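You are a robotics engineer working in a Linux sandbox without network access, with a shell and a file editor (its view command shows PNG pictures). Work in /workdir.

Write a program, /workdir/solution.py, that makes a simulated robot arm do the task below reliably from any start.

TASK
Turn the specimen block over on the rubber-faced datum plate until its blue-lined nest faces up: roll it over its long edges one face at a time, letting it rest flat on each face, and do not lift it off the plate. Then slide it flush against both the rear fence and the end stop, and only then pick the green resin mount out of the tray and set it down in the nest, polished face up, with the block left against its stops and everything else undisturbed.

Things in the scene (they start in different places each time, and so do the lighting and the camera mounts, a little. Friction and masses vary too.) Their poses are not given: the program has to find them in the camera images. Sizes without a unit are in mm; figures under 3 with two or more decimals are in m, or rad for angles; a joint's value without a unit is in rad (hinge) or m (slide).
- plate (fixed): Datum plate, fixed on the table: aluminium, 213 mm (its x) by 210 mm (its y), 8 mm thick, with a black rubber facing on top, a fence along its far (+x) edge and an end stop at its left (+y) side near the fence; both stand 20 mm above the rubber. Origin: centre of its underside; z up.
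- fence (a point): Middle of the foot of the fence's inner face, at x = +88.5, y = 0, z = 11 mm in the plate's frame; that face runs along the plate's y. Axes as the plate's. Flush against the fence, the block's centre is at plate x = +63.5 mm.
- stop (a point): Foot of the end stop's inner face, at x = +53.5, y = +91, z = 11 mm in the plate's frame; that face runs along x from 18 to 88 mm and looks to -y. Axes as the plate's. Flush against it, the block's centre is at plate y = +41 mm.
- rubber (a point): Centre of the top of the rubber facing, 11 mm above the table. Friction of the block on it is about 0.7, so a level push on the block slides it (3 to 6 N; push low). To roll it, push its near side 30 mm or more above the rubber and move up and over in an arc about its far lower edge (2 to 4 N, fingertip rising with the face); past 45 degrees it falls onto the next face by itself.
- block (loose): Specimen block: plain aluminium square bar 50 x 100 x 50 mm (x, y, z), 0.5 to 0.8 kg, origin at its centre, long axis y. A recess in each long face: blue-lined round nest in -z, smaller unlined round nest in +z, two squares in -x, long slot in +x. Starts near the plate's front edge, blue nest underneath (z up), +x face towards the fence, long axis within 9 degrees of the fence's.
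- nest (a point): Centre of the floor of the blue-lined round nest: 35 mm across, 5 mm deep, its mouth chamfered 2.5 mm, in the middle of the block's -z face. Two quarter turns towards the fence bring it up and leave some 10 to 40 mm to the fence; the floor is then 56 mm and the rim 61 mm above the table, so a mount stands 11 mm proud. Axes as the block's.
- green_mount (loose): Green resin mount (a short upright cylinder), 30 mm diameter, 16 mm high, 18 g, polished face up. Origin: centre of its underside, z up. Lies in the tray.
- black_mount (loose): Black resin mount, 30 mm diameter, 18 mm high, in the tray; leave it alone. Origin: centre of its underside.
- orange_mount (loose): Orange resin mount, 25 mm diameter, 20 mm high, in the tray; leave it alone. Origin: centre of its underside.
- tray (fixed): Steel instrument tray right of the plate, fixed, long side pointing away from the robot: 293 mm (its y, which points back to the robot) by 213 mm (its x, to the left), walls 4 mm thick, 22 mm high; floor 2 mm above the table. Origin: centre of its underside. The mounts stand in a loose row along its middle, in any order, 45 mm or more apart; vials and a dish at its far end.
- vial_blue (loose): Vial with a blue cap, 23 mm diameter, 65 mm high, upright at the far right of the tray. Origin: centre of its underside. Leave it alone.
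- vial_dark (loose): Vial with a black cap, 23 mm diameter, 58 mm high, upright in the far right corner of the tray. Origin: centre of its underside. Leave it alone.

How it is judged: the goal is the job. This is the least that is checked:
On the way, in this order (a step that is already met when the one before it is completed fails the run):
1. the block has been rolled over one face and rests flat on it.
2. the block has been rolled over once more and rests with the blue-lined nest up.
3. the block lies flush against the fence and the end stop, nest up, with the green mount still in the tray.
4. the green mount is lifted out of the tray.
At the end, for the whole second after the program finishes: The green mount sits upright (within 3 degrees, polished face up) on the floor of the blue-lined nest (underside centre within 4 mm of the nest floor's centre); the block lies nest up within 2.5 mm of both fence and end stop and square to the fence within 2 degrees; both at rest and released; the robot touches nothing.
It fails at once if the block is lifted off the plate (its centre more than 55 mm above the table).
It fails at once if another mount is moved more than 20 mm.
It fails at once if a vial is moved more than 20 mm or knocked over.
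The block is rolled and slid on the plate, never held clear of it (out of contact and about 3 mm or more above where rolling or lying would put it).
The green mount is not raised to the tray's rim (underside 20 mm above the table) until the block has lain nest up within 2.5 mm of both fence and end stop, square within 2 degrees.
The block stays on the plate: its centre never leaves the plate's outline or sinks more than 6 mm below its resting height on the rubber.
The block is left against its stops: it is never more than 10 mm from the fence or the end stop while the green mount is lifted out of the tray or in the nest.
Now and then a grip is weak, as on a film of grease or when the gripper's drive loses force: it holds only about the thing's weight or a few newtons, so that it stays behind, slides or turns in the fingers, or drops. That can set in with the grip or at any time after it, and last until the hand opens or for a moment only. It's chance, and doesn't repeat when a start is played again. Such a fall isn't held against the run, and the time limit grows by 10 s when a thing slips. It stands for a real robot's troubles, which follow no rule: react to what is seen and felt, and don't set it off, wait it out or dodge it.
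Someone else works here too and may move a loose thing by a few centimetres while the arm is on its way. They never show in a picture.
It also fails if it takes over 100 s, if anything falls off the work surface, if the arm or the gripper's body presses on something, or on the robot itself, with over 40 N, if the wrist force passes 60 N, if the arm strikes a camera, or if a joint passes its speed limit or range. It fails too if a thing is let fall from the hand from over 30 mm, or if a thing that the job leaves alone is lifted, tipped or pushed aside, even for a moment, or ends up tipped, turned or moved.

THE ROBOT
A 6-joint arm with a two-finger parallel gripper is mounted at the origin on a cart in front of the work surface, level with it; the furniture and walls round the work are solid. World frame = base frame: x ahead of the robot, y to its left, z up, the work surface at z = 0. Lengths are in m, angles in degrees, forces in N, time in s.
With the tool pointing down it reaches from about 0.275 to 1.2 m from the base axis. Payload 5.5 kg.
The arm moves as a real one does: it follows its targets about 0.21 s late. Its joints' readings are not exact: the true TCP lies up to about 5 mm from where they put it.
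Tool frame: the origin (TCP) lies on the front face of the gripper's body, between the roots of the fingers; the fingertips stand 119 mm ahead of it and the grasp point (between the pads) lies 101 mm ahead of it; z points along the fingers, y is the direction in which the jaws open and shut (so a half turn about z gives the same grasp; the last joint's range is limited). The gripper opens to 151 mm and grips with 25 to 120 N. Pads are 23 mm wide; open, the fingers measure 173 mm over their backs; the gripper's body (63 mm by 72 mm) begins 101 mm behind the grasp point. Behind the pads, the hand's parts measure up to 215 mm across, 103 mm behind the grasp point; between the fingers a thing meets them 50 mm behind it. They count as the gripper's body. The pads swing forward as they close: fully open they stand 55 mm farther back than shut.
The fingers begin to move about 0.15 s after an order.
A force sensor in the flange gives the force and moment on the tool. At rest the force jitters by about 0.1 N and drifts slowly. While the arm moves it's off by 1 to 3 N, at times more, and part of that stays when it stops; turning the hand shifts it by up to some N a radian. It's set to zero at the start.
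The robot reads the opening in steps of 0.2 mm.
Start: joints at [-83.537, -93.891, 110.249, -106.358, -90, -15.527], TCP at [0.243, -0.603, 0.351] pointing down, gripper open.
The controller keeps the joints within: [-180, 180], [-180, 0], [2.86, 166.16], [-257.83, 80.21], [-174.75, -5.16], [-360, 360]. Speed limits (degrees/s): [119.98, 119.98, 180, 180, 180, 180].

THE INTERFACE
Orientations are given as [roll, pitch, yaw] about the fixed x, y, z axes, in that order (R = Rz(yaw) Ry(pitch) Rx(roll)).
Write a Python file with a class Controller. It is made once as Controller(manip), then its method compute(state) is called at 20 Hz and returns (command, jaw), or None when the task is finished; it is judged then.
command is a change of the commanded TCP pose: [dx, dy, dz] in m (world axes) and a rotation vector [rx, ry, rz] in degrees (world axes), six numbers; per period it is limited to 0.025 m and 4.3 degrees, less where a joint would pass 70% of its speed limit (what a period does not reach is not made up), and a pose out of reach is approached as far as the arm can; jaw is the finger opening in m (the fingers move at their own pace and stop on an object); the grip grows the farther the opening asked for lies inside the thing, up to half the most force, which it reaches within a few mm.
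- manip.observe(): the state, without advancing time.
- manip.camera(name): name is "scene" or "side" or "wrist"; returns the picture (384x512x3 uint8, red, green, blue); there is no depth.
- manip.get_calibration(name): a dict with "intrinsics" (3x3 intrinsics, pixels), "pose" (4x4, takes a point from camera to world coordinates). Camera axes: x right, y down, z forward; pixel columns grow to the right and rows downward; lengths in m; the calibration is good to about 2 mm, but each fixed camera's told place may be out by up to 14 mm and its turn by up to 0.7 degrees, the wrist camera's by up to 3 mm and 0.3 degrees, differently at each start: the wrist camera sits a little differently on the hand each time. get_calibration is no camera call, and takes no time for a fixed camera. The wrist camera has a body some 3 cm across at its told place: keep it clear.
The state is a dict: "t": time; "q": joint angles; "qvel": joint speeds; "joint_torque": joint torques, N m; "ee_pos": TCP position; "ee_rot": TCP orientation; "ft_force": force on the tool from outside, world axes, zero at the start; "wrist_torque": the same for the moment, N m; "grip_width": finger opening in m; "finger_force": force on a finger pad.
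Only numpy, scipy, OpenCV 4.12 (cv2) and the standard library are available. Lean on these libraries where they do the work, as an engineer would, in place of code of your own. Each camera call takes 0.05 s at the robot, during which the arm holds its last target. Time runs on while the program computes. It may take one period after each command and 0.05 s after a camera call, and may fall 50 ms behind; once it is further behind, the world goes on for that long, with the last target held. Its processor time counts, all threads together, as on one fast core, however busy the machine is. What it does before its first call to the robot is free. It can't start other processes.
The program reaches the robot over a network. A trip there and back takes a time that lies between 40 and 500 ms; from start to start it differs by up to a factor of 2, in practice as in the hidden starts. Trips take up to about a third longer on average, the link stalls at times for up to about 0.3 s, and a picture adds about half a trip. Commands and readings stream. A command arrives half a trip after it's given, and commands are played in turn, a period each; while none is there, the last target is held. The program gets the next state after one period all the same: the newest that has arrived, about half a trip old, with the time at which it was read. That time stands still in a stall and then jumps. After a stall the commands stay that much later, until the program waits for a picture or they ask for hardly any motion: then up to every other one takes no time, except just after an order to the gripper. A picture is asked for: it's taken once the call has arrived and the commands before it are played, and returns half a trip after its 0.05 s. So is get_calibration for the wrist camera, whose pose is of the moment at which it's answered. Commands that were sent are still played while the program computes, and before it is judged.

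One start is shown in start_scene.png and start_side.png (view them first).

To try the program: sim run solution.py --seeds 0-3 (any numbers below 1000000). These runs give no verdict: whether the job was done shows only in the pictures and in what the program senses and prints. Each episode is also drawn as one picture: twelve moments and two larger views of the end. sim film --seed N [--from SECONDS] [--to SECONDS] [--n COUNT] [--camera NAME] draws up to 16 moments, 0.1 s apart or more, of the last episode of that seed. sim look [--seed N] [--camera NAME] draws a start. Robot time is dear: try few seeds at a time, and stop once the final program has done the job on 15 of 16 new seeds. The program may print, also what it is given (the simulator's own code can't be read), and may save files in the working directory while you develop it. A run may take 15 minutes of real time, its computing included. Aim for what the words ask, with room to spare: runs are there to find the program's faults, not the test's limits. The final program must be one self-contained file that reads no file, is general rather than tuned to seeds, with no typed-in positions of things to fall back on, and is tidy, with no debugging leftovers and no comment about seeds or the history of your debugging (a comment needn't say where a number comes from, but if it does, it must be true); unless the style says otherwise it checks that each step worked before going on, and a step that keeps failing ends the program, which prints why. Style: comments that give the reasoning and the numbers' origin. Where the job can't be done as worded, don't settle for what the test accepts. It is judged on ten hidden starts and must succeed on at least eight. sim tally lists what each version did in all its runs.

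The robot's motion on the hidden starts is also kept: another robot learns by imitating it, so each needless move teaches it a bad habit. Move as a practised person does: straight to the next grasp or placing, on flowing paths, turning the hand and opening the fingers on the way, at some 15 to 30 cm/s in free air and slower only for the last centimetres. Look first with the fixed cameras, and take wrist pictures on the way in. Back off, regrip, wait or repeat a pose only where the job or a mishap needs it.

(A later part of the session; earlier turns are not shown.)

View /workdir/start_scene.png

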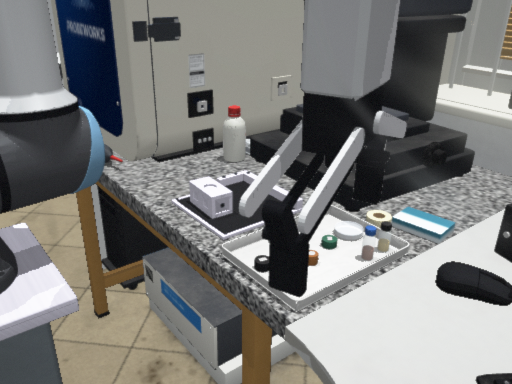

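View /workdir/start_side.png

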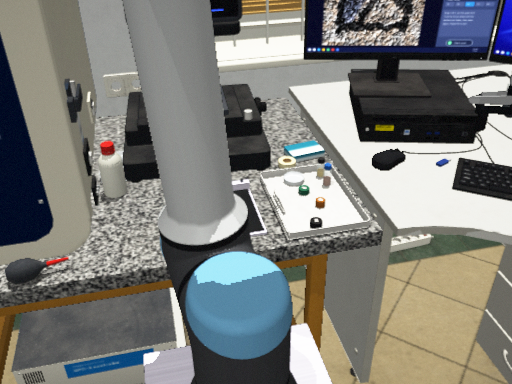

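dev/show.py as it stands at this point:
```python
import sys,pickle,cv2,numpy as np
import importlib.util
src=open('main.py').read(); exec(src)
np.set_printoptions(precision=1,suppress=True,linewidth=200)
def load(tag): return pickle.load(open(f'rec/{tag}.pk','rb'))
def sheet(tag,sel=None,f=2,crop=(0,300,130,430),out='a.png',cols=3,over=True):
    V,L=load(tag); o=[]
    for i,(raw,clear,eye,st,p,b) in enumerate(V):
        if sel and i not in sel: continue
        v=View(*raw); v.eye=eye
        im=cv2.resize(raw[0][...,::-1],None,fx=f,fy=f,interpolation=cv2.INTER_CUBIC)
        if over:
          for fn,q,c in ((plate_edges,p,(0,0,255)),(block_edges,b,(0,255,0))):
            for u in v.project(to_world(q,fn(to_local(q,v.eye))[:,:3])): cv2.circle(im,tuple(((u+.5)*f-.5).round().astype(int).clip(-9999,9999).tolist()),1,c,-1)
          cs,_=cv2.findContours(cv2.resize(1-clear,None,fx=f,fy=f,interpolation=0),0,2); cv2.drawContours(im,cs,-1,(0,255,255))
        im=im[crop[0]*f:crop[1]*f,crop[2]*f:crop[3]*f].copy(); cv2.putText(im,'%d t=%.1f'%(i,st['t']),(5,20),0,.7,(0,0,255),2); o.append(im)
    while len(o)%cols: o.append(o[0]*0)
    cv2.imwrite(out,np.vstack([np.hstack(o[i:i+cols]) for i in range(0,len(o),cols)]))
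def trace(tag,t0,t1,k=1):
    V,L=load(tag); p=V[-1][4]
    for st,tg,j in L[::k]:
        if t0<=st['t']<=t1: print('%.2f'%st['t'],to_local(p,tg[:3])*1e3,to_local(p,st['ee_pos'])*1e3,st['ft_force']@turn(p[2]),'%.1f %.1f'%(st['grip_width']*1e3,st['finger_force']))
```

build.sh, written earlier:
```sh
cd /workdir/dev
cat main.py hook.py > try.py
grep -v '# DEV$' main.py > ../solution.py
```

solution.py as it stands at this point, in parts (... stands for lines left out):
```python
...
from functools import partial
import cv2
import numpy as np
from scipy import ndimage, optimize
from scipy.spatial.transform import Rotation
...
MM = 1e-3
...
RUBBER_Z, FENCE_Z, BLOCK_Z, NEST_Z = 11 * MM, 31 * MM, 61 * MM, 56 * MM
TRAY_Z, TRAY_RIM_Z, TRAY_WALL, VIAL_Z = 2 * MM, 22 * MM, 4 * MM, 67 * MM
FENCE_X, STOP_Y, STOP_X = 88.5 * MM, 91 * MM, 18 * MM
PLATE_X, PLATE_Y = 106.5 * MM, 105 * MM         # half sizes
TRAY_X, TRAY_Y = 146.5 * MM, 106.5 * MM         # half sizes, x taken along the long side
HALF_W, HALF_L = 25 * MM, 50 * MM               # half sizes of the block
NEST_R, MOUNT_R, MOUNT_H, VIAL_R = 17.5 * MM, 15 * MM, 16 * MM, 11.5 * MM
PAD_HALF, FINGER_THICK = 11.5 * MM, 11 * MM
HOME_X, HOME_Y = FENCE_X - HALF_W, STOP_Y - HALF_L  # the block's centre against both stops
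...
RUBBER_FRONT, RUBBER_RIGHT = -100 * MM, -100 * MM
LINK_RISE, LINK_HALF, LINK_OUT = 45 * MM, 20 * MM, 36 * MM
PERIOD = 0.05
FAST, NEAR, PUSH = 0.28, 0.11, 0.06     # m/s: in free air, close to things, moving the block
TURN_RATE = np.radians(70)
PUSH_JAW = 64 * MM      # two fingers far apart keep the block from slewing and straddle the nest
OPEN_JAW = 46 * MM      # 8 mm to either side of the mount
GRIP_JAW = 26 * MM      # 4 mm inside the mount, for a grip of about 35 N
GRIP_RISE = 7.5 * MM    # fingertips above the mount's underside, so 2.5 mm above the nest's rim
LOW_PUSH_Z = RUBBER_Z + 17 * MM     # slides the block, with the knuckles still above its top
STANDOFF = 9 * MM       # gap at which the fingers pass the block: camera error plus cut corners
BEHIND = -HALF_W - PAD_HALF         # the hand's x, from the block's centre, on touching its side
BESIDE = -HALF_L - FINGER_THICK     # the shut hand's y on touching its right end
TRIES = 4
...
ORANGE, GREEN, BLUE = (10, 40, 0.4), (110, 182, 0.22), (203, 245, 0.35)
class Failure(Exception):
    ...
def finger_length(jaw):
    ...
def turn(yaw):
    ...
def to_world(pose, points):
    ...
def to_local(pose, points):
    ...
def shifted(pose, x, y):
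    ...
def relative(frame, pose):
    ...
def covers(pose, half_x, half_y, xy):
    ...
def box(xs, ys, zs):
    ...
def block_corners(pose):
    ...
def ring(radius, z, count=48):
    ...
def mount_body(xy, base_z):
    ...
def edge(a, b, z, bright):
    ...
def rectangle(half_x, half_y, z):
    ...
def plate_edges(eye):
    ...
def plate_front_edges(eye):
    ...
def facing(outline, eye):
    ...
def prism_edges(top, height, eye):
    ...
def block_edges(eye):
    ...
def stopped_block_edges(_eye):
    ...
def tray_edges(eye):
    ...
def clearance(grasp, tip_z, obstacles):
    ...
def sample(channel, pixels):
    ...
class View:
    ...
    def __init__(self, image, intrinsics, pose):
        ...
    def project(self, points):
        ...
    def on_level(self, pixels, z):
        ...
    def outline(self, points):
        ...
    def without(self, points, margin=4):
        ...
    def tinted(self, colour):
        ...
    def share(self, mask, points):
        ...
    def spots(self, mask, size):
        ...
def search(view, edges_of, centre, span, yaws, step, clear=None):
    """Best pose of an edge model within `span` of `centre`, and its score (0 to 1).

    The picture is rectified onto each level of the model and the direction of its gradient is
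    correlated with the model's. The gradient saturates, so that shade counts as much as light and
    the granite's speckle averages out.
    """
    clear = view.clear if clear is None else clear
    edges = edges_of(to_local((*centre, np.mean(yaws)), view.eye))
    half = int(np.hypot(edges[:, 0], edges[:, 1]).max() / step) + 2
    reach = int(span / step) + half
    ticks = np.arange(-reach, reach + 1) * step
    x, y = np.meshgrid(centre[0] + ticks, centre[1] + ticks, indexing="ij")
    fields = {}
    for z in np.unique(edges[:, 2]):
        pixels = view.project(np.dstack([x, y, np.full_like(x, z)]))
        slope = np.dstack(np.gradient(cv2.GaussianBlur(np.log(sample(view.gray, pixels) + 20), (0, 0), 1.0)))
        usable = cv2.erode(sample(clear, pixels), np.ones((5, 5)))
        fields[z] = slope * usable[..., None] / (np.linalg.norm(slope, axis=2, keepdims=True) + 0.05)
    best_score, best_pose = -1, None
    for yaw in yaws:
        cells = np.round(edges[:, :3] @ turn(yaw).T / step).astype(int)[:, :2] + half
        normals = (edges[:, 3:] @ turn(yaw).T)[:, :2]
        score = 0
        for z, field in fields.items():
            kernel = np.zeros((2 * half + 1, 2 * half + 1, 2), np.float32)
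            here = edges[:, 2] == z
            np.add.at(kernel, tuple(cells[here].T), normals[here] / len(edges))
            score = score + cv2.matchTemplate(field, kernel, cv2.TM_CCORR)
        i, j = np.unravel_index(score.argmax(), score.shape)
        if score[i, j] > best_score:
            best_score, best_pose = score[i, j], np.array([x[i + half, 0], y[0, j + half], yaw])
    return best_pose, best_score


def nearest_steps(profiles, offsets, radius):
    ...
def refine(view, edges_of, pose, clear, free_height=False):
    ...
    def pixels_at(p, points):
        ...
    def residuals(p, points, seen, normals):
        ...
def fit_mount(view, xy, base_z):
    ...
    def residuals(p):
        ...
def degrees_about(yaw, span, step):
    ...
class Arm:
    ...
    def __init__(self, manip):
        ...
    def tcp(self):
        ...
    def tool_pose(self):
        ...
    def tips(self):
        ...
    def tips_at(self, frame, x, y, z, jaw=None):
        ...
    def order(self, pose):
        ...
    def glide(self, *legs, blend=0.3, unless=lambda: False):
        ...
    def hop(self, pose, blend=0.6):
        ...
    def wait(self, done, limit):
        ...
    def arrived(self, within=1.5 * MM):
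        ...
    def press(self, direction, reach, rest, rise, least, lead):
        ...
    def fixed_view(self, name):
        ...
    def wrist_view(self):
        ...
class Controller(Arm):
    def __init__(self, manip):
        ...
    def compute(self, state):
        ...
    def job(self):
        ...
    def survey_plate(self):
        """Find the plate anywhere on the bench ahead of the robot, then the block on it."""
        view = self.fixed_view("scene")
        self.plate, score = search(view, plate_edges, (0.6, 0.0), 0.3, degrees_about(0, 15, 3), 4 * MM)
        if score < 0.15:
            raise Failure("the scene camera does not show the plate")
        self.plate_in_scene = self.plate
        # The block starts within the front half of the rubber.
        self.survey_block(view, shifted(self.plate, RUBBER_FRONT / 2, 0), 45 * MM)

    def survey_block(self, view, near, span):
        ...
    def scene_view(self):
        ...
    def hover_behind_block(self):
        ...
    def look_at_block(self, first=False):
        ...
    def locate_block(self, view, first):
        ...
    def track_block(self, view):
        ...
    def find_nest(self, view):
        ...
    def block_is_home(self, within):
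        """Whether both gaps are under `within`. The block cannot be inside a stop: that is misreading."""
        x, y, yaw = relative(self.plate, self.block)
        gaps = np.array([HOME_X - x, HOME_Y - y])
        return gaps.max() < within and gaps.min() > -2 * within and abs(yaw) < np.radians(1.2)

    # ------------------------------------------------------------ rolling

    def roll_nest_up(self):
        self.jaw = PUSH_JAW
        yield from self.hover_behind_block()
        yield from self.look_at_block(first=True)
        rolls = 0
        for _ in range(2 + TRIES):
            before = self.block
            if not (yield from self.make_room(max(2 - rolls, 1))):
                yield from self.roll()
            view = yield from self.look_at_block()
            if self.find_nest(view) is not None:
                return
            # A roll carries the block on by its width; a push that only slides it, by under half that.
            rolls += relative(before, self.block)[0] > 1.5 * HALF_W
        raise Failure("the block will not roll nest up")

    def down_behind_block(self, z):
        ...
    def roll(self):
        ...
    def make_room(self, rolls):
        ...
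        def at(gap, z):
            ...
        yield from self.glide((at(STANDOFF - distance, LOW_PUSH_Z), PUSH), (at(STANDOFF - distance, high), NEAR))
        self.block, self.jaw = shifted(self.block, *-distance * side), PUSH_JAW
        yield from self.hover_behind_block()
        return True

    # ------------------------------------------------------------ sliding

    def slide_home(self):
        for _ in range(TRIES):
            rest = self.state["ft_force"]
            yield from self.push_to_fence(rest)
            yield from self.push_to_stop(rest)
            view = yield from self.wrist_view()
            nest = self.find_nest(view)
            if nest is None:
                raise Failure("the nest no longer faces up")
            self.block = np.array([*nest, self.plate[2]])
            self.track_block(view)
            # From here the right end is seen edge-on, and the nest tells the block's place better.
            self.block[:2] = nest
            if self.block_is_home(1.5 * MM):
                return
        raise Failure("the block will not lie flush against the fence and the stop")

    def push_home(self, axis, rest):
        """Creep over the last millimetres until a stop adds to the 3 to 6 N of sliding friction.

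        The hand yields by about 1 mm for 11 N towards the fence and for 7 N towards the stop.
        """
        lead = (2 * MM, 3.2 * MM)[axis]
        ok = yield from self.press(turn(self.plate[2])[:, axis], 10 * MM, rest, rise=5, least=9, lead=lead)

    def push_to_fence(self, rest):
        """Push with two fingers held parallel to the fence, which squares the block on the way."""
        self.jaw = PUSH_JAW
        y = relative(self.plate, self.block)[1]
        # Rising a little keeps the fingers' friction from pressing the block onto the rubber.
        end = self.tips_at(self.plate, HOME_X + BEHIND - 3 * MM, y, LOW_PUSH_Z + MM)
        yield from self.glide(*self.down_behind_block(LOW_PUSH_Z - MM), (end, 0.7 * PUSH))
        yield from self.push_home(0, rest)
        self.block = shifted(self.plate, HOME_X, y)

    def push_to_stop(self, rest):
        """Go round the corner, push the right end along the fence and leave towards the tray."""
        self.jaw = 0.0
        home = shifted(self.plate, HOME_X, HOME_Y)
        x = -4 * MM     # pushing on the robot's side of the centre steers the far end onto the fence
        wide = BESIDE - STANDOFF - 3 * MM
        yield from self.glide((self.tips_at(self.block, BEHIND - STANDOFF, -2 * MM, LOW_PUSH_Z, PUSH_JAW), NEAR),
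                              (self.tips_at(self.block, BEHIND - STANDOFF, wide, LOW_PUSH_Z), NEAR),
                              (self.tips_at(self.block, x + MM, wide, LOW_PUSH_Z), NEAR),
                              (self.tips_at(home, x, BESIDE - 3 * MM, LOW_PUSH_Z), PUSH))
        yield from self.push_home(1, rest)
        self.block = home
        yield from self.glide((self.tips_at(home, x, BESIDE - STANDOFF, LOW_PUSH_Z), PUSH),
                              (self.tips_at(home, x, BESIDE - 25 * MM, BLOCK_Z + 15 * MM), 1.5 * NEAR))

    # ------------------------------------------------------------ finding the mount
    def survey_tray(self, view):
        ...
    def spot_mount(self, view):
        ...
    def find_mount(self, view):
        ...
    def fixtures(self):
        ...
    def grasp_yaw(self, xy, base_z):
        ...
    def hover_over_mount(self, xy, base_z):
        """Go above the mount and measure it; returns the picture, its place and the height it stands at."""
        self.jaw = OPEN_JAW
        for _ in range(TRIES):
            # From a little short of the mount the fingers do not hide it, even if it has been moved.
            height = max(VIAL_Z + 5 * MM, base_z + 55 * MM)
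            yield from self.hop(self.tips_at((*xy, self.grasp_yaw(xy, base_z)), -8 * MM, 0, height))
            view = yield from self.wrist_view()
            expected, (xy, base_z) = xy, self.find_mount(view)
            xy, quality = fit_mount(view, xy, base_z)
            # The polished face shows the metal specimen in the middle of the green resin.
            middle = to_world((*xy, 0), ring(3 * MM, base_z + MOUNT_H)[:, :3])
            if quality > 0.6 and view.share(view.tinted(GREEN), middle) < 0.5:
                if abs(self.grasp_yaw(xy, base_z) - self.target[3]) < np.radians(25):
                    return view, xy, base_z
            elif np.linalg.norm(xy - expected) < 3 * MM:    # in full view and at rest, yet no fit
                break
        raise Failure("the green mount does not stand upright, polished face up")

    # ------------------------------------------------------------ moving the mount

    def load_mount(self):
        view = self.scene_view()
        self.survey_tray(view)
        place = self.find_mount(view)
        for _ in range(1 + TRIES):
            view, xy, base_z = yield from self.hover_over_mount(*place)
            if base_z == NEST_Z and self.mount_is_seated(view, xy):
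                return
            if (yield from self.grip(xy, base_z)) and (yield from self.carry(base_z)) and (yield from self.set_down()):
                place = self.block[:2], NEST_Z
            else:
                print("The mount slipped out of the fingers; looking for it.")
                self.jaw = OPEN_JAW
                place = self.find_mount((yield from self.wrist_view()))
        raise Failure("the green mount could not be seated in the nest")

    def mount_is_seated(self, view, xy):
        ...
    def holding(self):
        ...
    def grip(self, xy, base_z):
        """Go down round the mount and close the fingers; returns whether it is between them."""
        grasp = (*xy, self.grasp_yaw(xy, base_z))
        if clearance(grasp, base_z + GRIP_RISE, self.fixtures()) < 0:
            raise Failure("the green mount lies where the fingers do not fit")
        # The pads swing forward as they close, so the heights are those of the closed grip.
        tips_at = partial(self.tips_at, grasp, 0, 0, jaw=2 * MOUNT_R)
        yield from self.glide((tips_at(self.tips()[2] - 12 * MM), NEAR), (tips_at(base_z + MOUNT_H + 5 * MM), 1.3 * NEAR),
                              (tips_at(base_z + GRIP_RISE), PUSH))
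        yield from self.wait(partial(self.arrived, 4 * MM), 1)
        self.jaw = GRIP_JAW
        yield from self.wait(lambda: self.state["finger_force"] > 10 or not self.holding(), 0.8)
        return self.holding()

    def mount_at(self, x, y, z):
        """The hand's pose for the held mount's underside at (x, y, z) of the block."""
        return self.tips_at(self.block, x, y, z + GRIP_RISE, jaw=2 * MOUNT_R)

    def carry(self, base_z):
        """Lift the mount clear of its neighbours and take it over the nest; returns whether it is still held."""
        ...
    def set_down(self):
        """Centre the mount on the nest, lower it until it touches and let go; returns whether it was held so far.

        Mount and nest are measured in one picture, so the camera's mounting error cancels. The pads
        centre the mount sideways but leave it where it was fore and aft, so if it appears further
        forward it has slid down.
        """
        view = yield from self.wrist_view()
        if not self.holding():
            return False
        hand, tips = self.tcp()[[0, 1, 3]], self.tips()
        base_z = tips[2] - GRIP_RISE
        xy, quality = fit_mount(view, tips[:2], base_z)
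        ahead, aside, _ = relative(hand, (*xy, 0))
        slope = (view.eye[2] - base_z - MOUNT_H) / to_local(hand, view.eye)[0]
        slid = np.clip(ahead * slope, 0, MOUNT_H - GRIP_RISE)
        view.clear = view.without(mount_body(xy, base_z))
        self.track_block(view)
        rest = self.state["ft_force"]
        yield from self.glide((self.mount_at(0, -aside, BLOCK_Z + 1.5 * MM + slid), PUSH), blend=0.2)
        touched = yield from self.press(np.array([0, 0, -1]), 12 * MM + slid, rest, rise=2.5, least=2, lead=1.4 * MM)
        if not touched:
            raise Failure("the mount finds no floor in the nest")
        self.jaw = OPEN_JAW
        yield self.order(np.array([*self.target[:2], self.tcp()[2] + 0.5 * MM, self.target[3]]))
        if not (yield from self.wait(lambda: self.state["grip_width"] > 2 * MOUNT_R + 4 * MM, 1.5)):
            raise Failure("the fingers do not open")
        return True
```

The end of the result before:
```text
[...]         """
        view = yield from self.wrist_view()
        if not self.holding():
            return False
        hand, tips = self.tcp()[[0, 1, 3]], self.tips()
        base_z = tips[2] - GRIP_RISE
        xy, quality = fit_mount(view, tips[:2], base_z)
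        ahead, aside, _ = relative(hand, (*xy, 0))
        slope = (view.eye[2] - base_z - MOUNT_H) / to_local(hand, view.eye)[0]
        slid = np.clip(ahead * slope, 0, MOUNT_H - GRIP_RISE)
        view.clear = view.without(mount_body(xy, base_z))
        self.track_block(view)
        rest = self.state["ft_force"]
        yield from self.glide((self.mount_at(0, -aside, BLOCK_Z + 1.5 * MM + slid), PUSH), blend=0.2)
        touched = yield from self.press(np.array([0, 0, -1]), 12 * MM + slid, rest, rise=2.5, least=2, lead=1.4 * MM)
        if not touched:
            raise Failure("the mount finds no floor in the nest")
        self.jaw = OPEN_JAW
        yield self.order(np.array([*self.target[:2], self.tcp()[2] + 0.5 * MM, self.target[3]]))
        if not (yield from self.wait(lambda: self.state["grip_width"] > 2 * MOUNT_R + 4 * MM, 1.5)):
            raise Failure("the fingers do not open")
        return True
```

```bash
cd /workdir/dev; cat > t9.py <<'E'
from show import *
import glob
np.set_printoptions(precision=2)
def extra(eye):
    return np.vstack([plate_edges(eye), edge((-PLATE_X,-PLATE_Y),(-PLATE_X,PLATE_Y),.0,(1,0))])
def both(eye):
    off=np.array([-.062,0,0]); b=block_edges(eye-off); b[:,:3]+=off
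    return np.vstack([plate_edges(eye),b])
for f in sorted(glob.glob('rec/*.pk')):
    V,L=pickle.load(open(f,'rb')); v=View(*V[0][0]); line=f[4:9]
    p,s=search(v, plate_edges, (0.6, 0.0), 0.3, degrees_about(0, 15, 3), 4 * MM)
    for fn,ya in ((plate_edges,degrees_about(0,15,3)),(extra,degrees_about(0,10,2))):
      p1,s=search(v, fn, (0.6, 0.0), 0.3, ya, 4 * MM)
      riv=max((search(v, fn, p[:2]+np.array(d)*.17, 0.13, ya, 4 * MM) for d in ((1,1),(1,-1),(-1,1),(-1,-1),(0,1),(0,-1),(1,0),(-1,0))),key=lambda r:r[1])
      line+=' | %.2f rival %.2f %s'%(s,riv[1],riv[0]-p)
    print(line)
E
python3 t9.py
```

```text
01531 | 0.48 rival 0.31 [-0.23 -0.01  0.  ] | 0.47 rival 0.29 [0.   0.04 0.02]
01694 | 0.47 rival 0.29 [-0.23  0.    0.  ] | 0.40 rival 0.34 [-0.06 -0.28  0.  ]
03209 | 0.51 rival 0.29 [ 0.    0.04 -0.05] | 0.52 rival 0.33 [ 0.    0.04 -0.02]
03292 | 0.46 rival 0.37 [0.   0.04 0.  ] | 0.49 rival 0.39 [0.   0.04 0.03]
04641 | 0.46 rival 0.30 [-0.23  0.    0.  ] | 0.46 rival 0.30 [0.   0.04 0.03]
05770 | 0.45 rival 0.34 [-0.    0.04 -0.05] | 0.50 rival 0.35 [-0.    0.04  0.02]
05889 | 0.38 rival 0.27 [-0.23  0.   -0.1 ] | 0.40 rival 0.26 [-0.    0.04  0.  ]
06012 | 0.44 rival 0.36 [-0.23 -0.04  0.05] | 0.48 rival 0.31 [0.   0.04 0.03]
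07514 | 0.48 rival 0.27 [-0.12  0.19 -0.31] | 0.43 rival 0.26 [ 0.    0.08 -0.09]
07682 | 0.69 rival 0.33 [-0.23 -0.03 -0.05] | 0.67 rival 0.35 [-0.    0.07 -0.07]
08590 | 0.43 rival 0.26 [-0.14  0.16 -0.21] | 0.45 rival 0.27 [-0.   -0.06 -0.02]
10006 | 0.49 rival 0.36 [-0.27 -0.1  -0.26] | 0.50 rival 0.26 [0.   0.07 0.  ]
10583 | 0.55 rival 0.33 [-0.01  0.07  0.05] | 0.50 rival 0.31 [-0.    0.08  0.05]
10684 | 0.46 rival 0.27 [-0.23 -0.01 -0.05] | 0.50 rival 0.26 [-0.   -0.04  0.  ]
11568 | 0.66 rival 0.34 [-0.   -0.04  0.05] | 0.62 rival 0.35 [-0.   -0.04  0.03]
13147 | 0.54 rival 0.31 [0.   0.08 0.  ] | 0.56 rival 0.32 [0.01 0.08 0.  ]
13306 | 0.50 rival 0.31 [-0.23 -0.03  0.05] | 0.48 rival 0.29 [-0.12  0.    0.05]
13484 | 0.49 rival 0.32 [ 0.    0.04 -0.05] | 0.45 rival 0.32 [ 0.01  0.04 -0.02]
14702 | 0.38 rival 0.27 [-0.23 -0.12 -0.1 ] | 0.37 rival 0.28 [-0.12  0.05  0.  ]
16878 | 0.52 rival 0.29 [-0.23  0.03  0.05] | 0.49 rival 0.31 [0.   0.04 0.02]
17409 | 0.54 rival 0.35 [-0.14  0.07 -0.21] | 0.54 rival 0.29 [0.   0.07 0.02]
18653 | 0.55 rival 0.34 [ 0.    0.05 -0.05] | 0.52 rival 0.35 [ 0.01  0.04 -0.03]
21034 | 0.48 rival 0.33 [-0.    0.05  0.  ] | 0.40 rival 0.29 [0.   0.05 0.02]
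22195 | 0.54 rival 0.30 [-0.23  0.02  0.  ] | 0.55 rival 0.33 [ 0.    0.04 -0.03]
```

```bash
cd /workdir/dev; cat > t9.py <<'E'
import show,glob,pickle,numpy as np
R={}
for c in ('0.05','0.1','0.2'):
    g={}; exec(show.src.replace("keepdims=True) + 0.05","keepdims=True) + "+c),g); out=[]
    for f in sorted(glob.glob('rec/*.pk')):
        V,L=pickle.load(open(f,'rb')); v=g['View'](*V[0][0]); ya=g['degrees_about'](0,15,3); S=lambda c,sp:g['search'](v,g['plate_edges'],c,sp,ya,.004)
        p,s=S((.65,0),.24)
        far=max(S((x,y),.06)[1] for x in (.47,.59,.71,.83) for y in (-.18,-.06,.06,.18) if max(abs(x-p[0]),abs(y-p[1]))>.1)
        near=max(S(p[:2]+np.array(d)*.09,.05)[1] for d in ((0,1),(0,-1),(1,0),(-1,0)))
        out.append((s,s/far,s/near))
    out=np.array(out); print(c,'min score',out[:,0].min().round(2),'far',np.sort(out[:,1])[:4].round(2),'near',np.sort(out[:,2])[:4].round(2))
E
python3 t9.py
```

```text
0.05 min score 0.37 far [1.5 1.5 1.6 1.7] near [1.3 1.4 1.4 1.6]
0.1 min score 0.3 far [1.5 1.6 1.6 1.8] near [1.3 1.4 1.4 1.6]
0.2 min score 0.23 far [1.5 1.6 1.7 1.7] near [1.3 1.5 1.5 1.7]
```

```bash
cd /workdir/dev; python3 - <<'E'
exec(open('ed.py').read())
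rep('''        """Find the plate anywhere on the bench ahead of the robot, then the block on it."""''','''        """Find the plate ahead of the robot, then the block on it.

        The search covers x = 0.41 to 0.89 m: any nearer and the hand could not get in front of the plate.
        """''')
rep("(0.6, 0.0), 0.3, degrees_about(0, 15, 3)","(0.65, 0.0), 0.24, degrees_about(0, 15, 3)")
rep('''            yield from self.push_to_fence(rest)
            yield from self.push_to_stop(rest)
''','''            felt = [(yield from self.push_to_fence(rest)), (yield from self.push_to_stop(rest))]
''')
rep('''raise Failure("the nest no longer faces up")''','''raise Failure("the nest does not show where the block was pushed to")''')
rep("if self.block_is_home(1.5 * MM):","if all(felt) and self.block_is_home(1.5 * MM):")
between("        The hand yields by about 1 mm","    def push_to_fence",'''        Returns whether one did. The hand yields by about 1 mm for 11 N towards the fence and for 7 N
        towards the stop, so these leads cap the force at a little over 20 N.
        """
        lead = (2 * MM, 3.2 * MM)[axis]
        return (yield from self.press(turn(self.plate[2])[:, axis], 10 * MM, rest, rise=5, least=9, lead=lead))

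''')
rep("        yield from self.push_home(0, rest)\n        self.block = shifted(self.plate, HOME_X, y)\n","        self.block = shifted(self.plate, HOME_X, y)\n        return (yield from self.push_home(0, rest))\n")
rep("        yield from self.push_home(1, rest)\n","        felt = yield from self.push_home(1, rest)\n")
rep("BLOCK_Z + 15 * MM), 1.5 * NEAR))\n","BLOCK_Z + 15 * MM), 1.5 * NEAR))\n        return felt\n")
rep("    def slide_home(self):\n",'''    def slide_home(self):
        """Push the block to the fence, then to the stop, until both are felt and a picture agrees."""
''')
rep("    def roll_nest_up(self):\n",'''    def roll_nest_up(self):
        """Roll the block face by face, looking at it after each roll while it comes to rest."""
''')
rep("    def load_mount(self):\n",'''    def load_mount(self):
        """Look at the mount from above; as long as it is not seated in the nest, take it there."""
''')
between('''        yield from self.wait(lambda: self.state["finger_force"] > 10''',"    def mount_at",'''        # The grip has built up by the time the arm, which lags, begins to lift.
        closed = yield from self.wait(lambda: self.state["grip_width"] < 2 * MOUNT_R + MM, 1)
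        print('grip %.1f' % self.state['t'], self.state['grip_width'], self.state['finger_force'])  # DEV
        return closed and self.holding()

''')
rep('''        yield from self.glide((tips_at(self.tips()[2] - 12 * MM), NEAR), (tips_at(base_z + MOUNT_H + 5 * MM), 1.3 * NEAR),
                              (tips_at(base_z + GRIP_RISE), PUSH))
''','''        yield from self.glide((tips_at(self.tips()[2] - 12 * MM), NEAR),
                              (tips_at(base_z + MOUNT_H + 5 * MM), 1.3 * NEAR),
                              (tips_at(base_z + GRIP_RISE), PUSH))
''')
rep('''        slid = np.clip(ahead * slope, 0, MOUNT_H - GRIP_RISE)
''','''        # If it does not look upright it has turned, and may hang as low as the grip allows.
        slid = np.clip(ahead * slope if quality > 0.7 else np.inf, 0, MOUNT_H - GRIP_RISE)
''')
rep('''        yield from self.glide((self.mount_at(0, -aside, BLOCK_Z + 1.5''','''        # Creep from just above the rim, so that a mount that catches on it is not rammed.
        yield from self.glide((self.mount_at(0, -aside, BLOCK_Z + 1.5''')
rep('''        self.jaw = OPEN_JAW
        yield self.order(''','''        # Take the load off while the fingers open.
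        self.jaw = OPEN_JAW
        yield self.order(''')
rep('''print("The mount slipped out of the fingers; looking for it.")''','''print("The mount is not in the fingers; looking for it.")''')
save()
E
cat >> inj.py <<'E'
_C3 = Controller
class Controller(_C3):
    k = 0; moved = False
    def survey_plate(s):
        super().survey_plate(); s.rng = np.random.default_rng(int(abs(_views[0].raw[2][0, 3]) * 1e6))
        a = s.rng.uniform(0, 6.28); s.block = s.block + (.038*np.cos(a), .038*np.sin(a), s.rng.uniform(-.15,.15)); print('FAKE block', np.degrees(a).round())
    def find_mount(s, v):
        xy, z = super().find_mount(v)
        if not s.moved:
            s.moved = True; a = s.rng.uniform(0, 6.28); xy = xy + (.035*np.cos(a), .035*np.sin(a)); print('FAKE mount', np.degrees(a).round())
        return xy, z
E
sh build.sh; (cat try.py; echo "ROOM=0; YS=[-.4,-.4,-.27,-.22,-.15,9]"; cat inj.py) > try2.py; cd ..; sim run dev/try2.py --seeds 20,22,28-31 | grep -v -e ' nest [F[]' -e drawn -e 'track' -e 'grip '
```

```text
seed 20: stopped at 11.54 s: the force at the wrist passed 60 N (11.54 s, 0.36 s of it while the program computed)
  peaks (forces smoothed over 0.04 s; joint_speed as a share of its limit): {'wrist_N': 61.66, 'joint_speed': 0.29}
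  printed:
    survey [ 0.562 -0.02   0.   ] 0.4984287
    survey block [-62. -24.   9.] 0.3135245
    FAKE block 50.0
    look 3.7 [ 0.59   -0.0156  0.0144] zb 1.4 blk [-103.4  -22.9    8. ] q 0.65 0.56 0.97
    look 6.9 [ 0.59   -0.0171  0.0135] zb -0.5 blk [-53.9 -15.3   8.2] q 0.66 0.82 0.84
    look 9.7 [ 0.5864 -0.0174  0.0096] zb -0.1 blk [-0.7 -7.9  8.6] q 0.49 0.80 0.85
seed 22: ran (25.53 s, 0.46 s of it while the program computed)
  peaks (forces smoothed over 0.04 s; joint_speed as a share of its limit): {'wrist_N': 20.71, 'joint_speed': 0.28}
  printed:
    survey [ 0.534  -0.056   0.0524] 0.4789773
    survey block [-58.   18.4   3. ] 0.7278068
    FAKE block 290.0
    look 3.5 [ 0.5526 -0.0393  0.0488] zb -2.7 blk [-63.   14.8   5.7] q 0.99 0.82 0.57
    look 7.0 [ 0.5528 -0.0408  0.0494] zb -1.9 blk [-13.3  20.8   5.8] q 0.99 0.85 0.95
    look 9.7 [ 0.5528 -0.0412  0.0469] zb -1.9 blk [36.2 26.2  6.1] q 0.78 0.86 0.90
    tray [ 0.5426 -0.2874 -0.0349] 0.32 [[-28.0, -20.0], [-92.0, 7.0], [65.0, -76.0]]
    FAKE mount 11.0
    mount fit 18.7 [ 0.5837 -0.2918] 0.002 off [-38.1 -17.1] q 0.95 face 0.00 yaw [  3. -17.]
    DROP at [ 0.5997 -0.1424  0.0751]
    carried 22.1 0.026334 0.0 [ 0.6097 -0.0393  0.0839]
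    The mount is not in the fingers; looking for it.
    mount fit 24.2 [ 0.6144 -0.1122] 0.011 off [-0.3  1.9] q 0.99 face 1.00 yaw [3. 3.]
    Stopped: the green mount does not stand upright, polished face up.
    rec 21034
seed 28: ran (32.96 s, 0.54 s of it while the program computed)
  peaks (forces smoothed over 0.04 s; joint_speed as a share of its limit): {'wrist_N': 23.97, 'joint_speed': 0.32}
  printed:
    survey [ 0.562   0.016  -0.1047] 0.6149332
    survey block [-67.  -10.8   6. ] 0.6891524
    FAKE block 203.0
    look 3.9 [ 0.5696  0.0199 -0.1043] zb -3.1 blk [-70.3 -10.8   7.2] q 0.99 0.83 0.79
    look 7.1 [ 0.569   0.0189 -0.1043] zb -2.5 blk [-18.6  -4.1   7.2] q 0.99 0.85 0.85
    look 10.0 [ 0.5696  0.0187 -0.1051] zb -2.0 blk [31.8  2.3  7.1] q 0.76 0.85 0.89
    tray [ 0.5537 -0.2908  0.    ] 0.44 [[30.0, -3.0], [-93.0, 19.0], [64.0, -72.0]]
    FAKE mount 324.0
    mount fit 19.6 [ 0.5204 -0.3135] 0.002 off [-30.3  14.5] q 0.95 face 0.00 yaw [4. 4.]
    DROP at [ 0.5204 -0.3132  0.0186]
    carried 22.2 0.026125000000000002 0.0 [ 0.5403 -0.2534  0.0571]
    The mount is not in the fingers; looking for it.
    mount fit 24.5 [ 0.5308 -0.2897] 0.002 off [-0.9  2.5] q 0.98 face 0.00 yaw [-1. -1.]
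    carried 28.2 0.026961000000000002 33.207136541604996 [0.6316 0.0357 0.0842]
    in hand ahead -0.9 aside 0.3 slid 0.0 q 1.00
    touch True 29.9 z 5.4 [-1.3538  0.0957  3.846 ]
    mount fit 31.6 [0.6364 0.0517] 0.056 off [-0.6 -0.1] q 0.96 face 0.00 yaw [-6. -6.]
    final [-0.4  0.3]
    Done: the green mount sits in the nest and the block lies against its stops.
    rec 00533
seed 29: stopped at 12.17 s: the force at the wrist passed 60 N (12.17 s, 0.33 s of it while the program computed)
  peaks (forces smoothed over 0.04 s; joint_speed as a share of its limit): {'wrist_N': 61.38, 'joint_speed': 0.31}
  printed:
    survey [ 0.562  -0.028  -0.0524] 0.59647804
    survey block [-70.  -19.1  -3. ] 0.73033845
    FAKE block 76.0
    look 3.9 [ 0.586  -0.0153 -0.0434] zb -0.3 blk [-112.9  -24.5   -2. ] q 0.79 0.67 0.83
    look 7.1 [ 0.5859 -0.0155 -0.0444] zb -0.4 blk [-63.3 -26.   -1.7] q 0.83 0.82 0.88
    look 10.1 [ 0.5859 -0.0159 -0.0455] zb -0.1 blk [-13.5 -26.3  -1.4] q 0.62 0.82 0.88
seed 30: ran (26.96 s, 0.44 s of it while the program computed)
  peaks (forces smoothed over 0.04 s; joint_speed as a share of its limit): {'wrist_N': 21.98, 'joint_speed': 0.36}
  printed:
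    survey [ 0.554 -0.032  0.   ] 0.56768334
    survey block [-53.  12.  -6.] 0.70654416
    FAKE block 175.0
    look 3.7 [ 0.5484 -0.0193  0.0309] zb -2.5 blk [-57.3  10.1  -6.2] q 0.94 0.85 0.98
    look 6.8 [ 0.5482 -0.0201  0.0276] zb -2.4 blk [-7.7  5.  -6. ] q 0.99 0.84 0.85
    look 9.5 [ 0.5481 -0.0204  0.0296] zb -2.7 blk [41.7 -0.2 -6.1] q 0.97 0.84 0.79
    tray [ 0.5518 -0.2867  0.    ] 0.38 [[-40.0, -8.0], [-99.0, 20.0], [64.0, -77.0]]
    FAKE mount 310.0
    mount fit 19.4 [ 0.5803 -0.294 ] 0.002 off [-23.7  21.5] q 0.92 face 0.00 yaw [-48. -48.]
    DROP at [ 0.5952 -0.1439  0.073 ]
    carried 22.7 0.026334 0.0 [ 0.605  -0.0348  0.0837]
    The mount is not in the fingers; looking for it.
    mount fit 25.6 [ 0.606  -0.0497] 0.011 off [1.7 5. ] q 1.00 face 0.00 yaw [-88. -88.]
    Stopped: the green mount lies where the fingers do not fit.
    rec 02047
seed 31: ran (27.97 s, 0.47 s of it while the program computed)
  peaks (forces smoothed over 0.04 s; joint_speed as a share of its limit): {'wrist_N': 26.88, 'joint_speed': 0.43}
  printed:
    survey [ 0.57  -0.048  0.   ] 0.45442894
    survey block [-59. -18.  -6.] 0.6369056
    FAKE block 94.0
    look 3.8 [ 0.5705 -0.0542 -0.0056] zb -1.1 blk [-58.8 -23.1  -5. ] q 1.00 0.79 0.89
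    look 7.1 [ 0.5707 -0.0541 -0.0035] zb -1.1 blk [ -8.7 -27.1  -5.3] q 0.94 0.85 0.85
    look 10.1 [ 0.5707 -0.0541 -0.0025] zb -1.1 blk [ 41.9 -32.1  -5.5] q 0.82 0.81 0.83
    tray [ 0.5621 -0.3007  0.0175] 0.48 [[29.0, 19.0], [-24.0, -14.0], [76.0, -72.0]]
    FAKE mount 222.0
    mount fit 20.4 [ 0.465  -0.2877] 0.002 off [20.6 19. ] q 0.97 face 0.00 yaw [-0. -0.]
    DROP at [ 0.558  -0.1387  0.076 ]
    carried 23.9 0.026543 0.0 [ 0.6121 -0.0498  0.084 ]
    The mount is not in the fingers; looking for it.
    mount fit 26.6 [ 0.6028 -0.0739] 0.011 off [-3.4 11.4] q 0.86 face 0.00 yaw [70. 50.]
    Stopped: the green mount lies where the fingers do not fit.
    rec 11722
6 run
```

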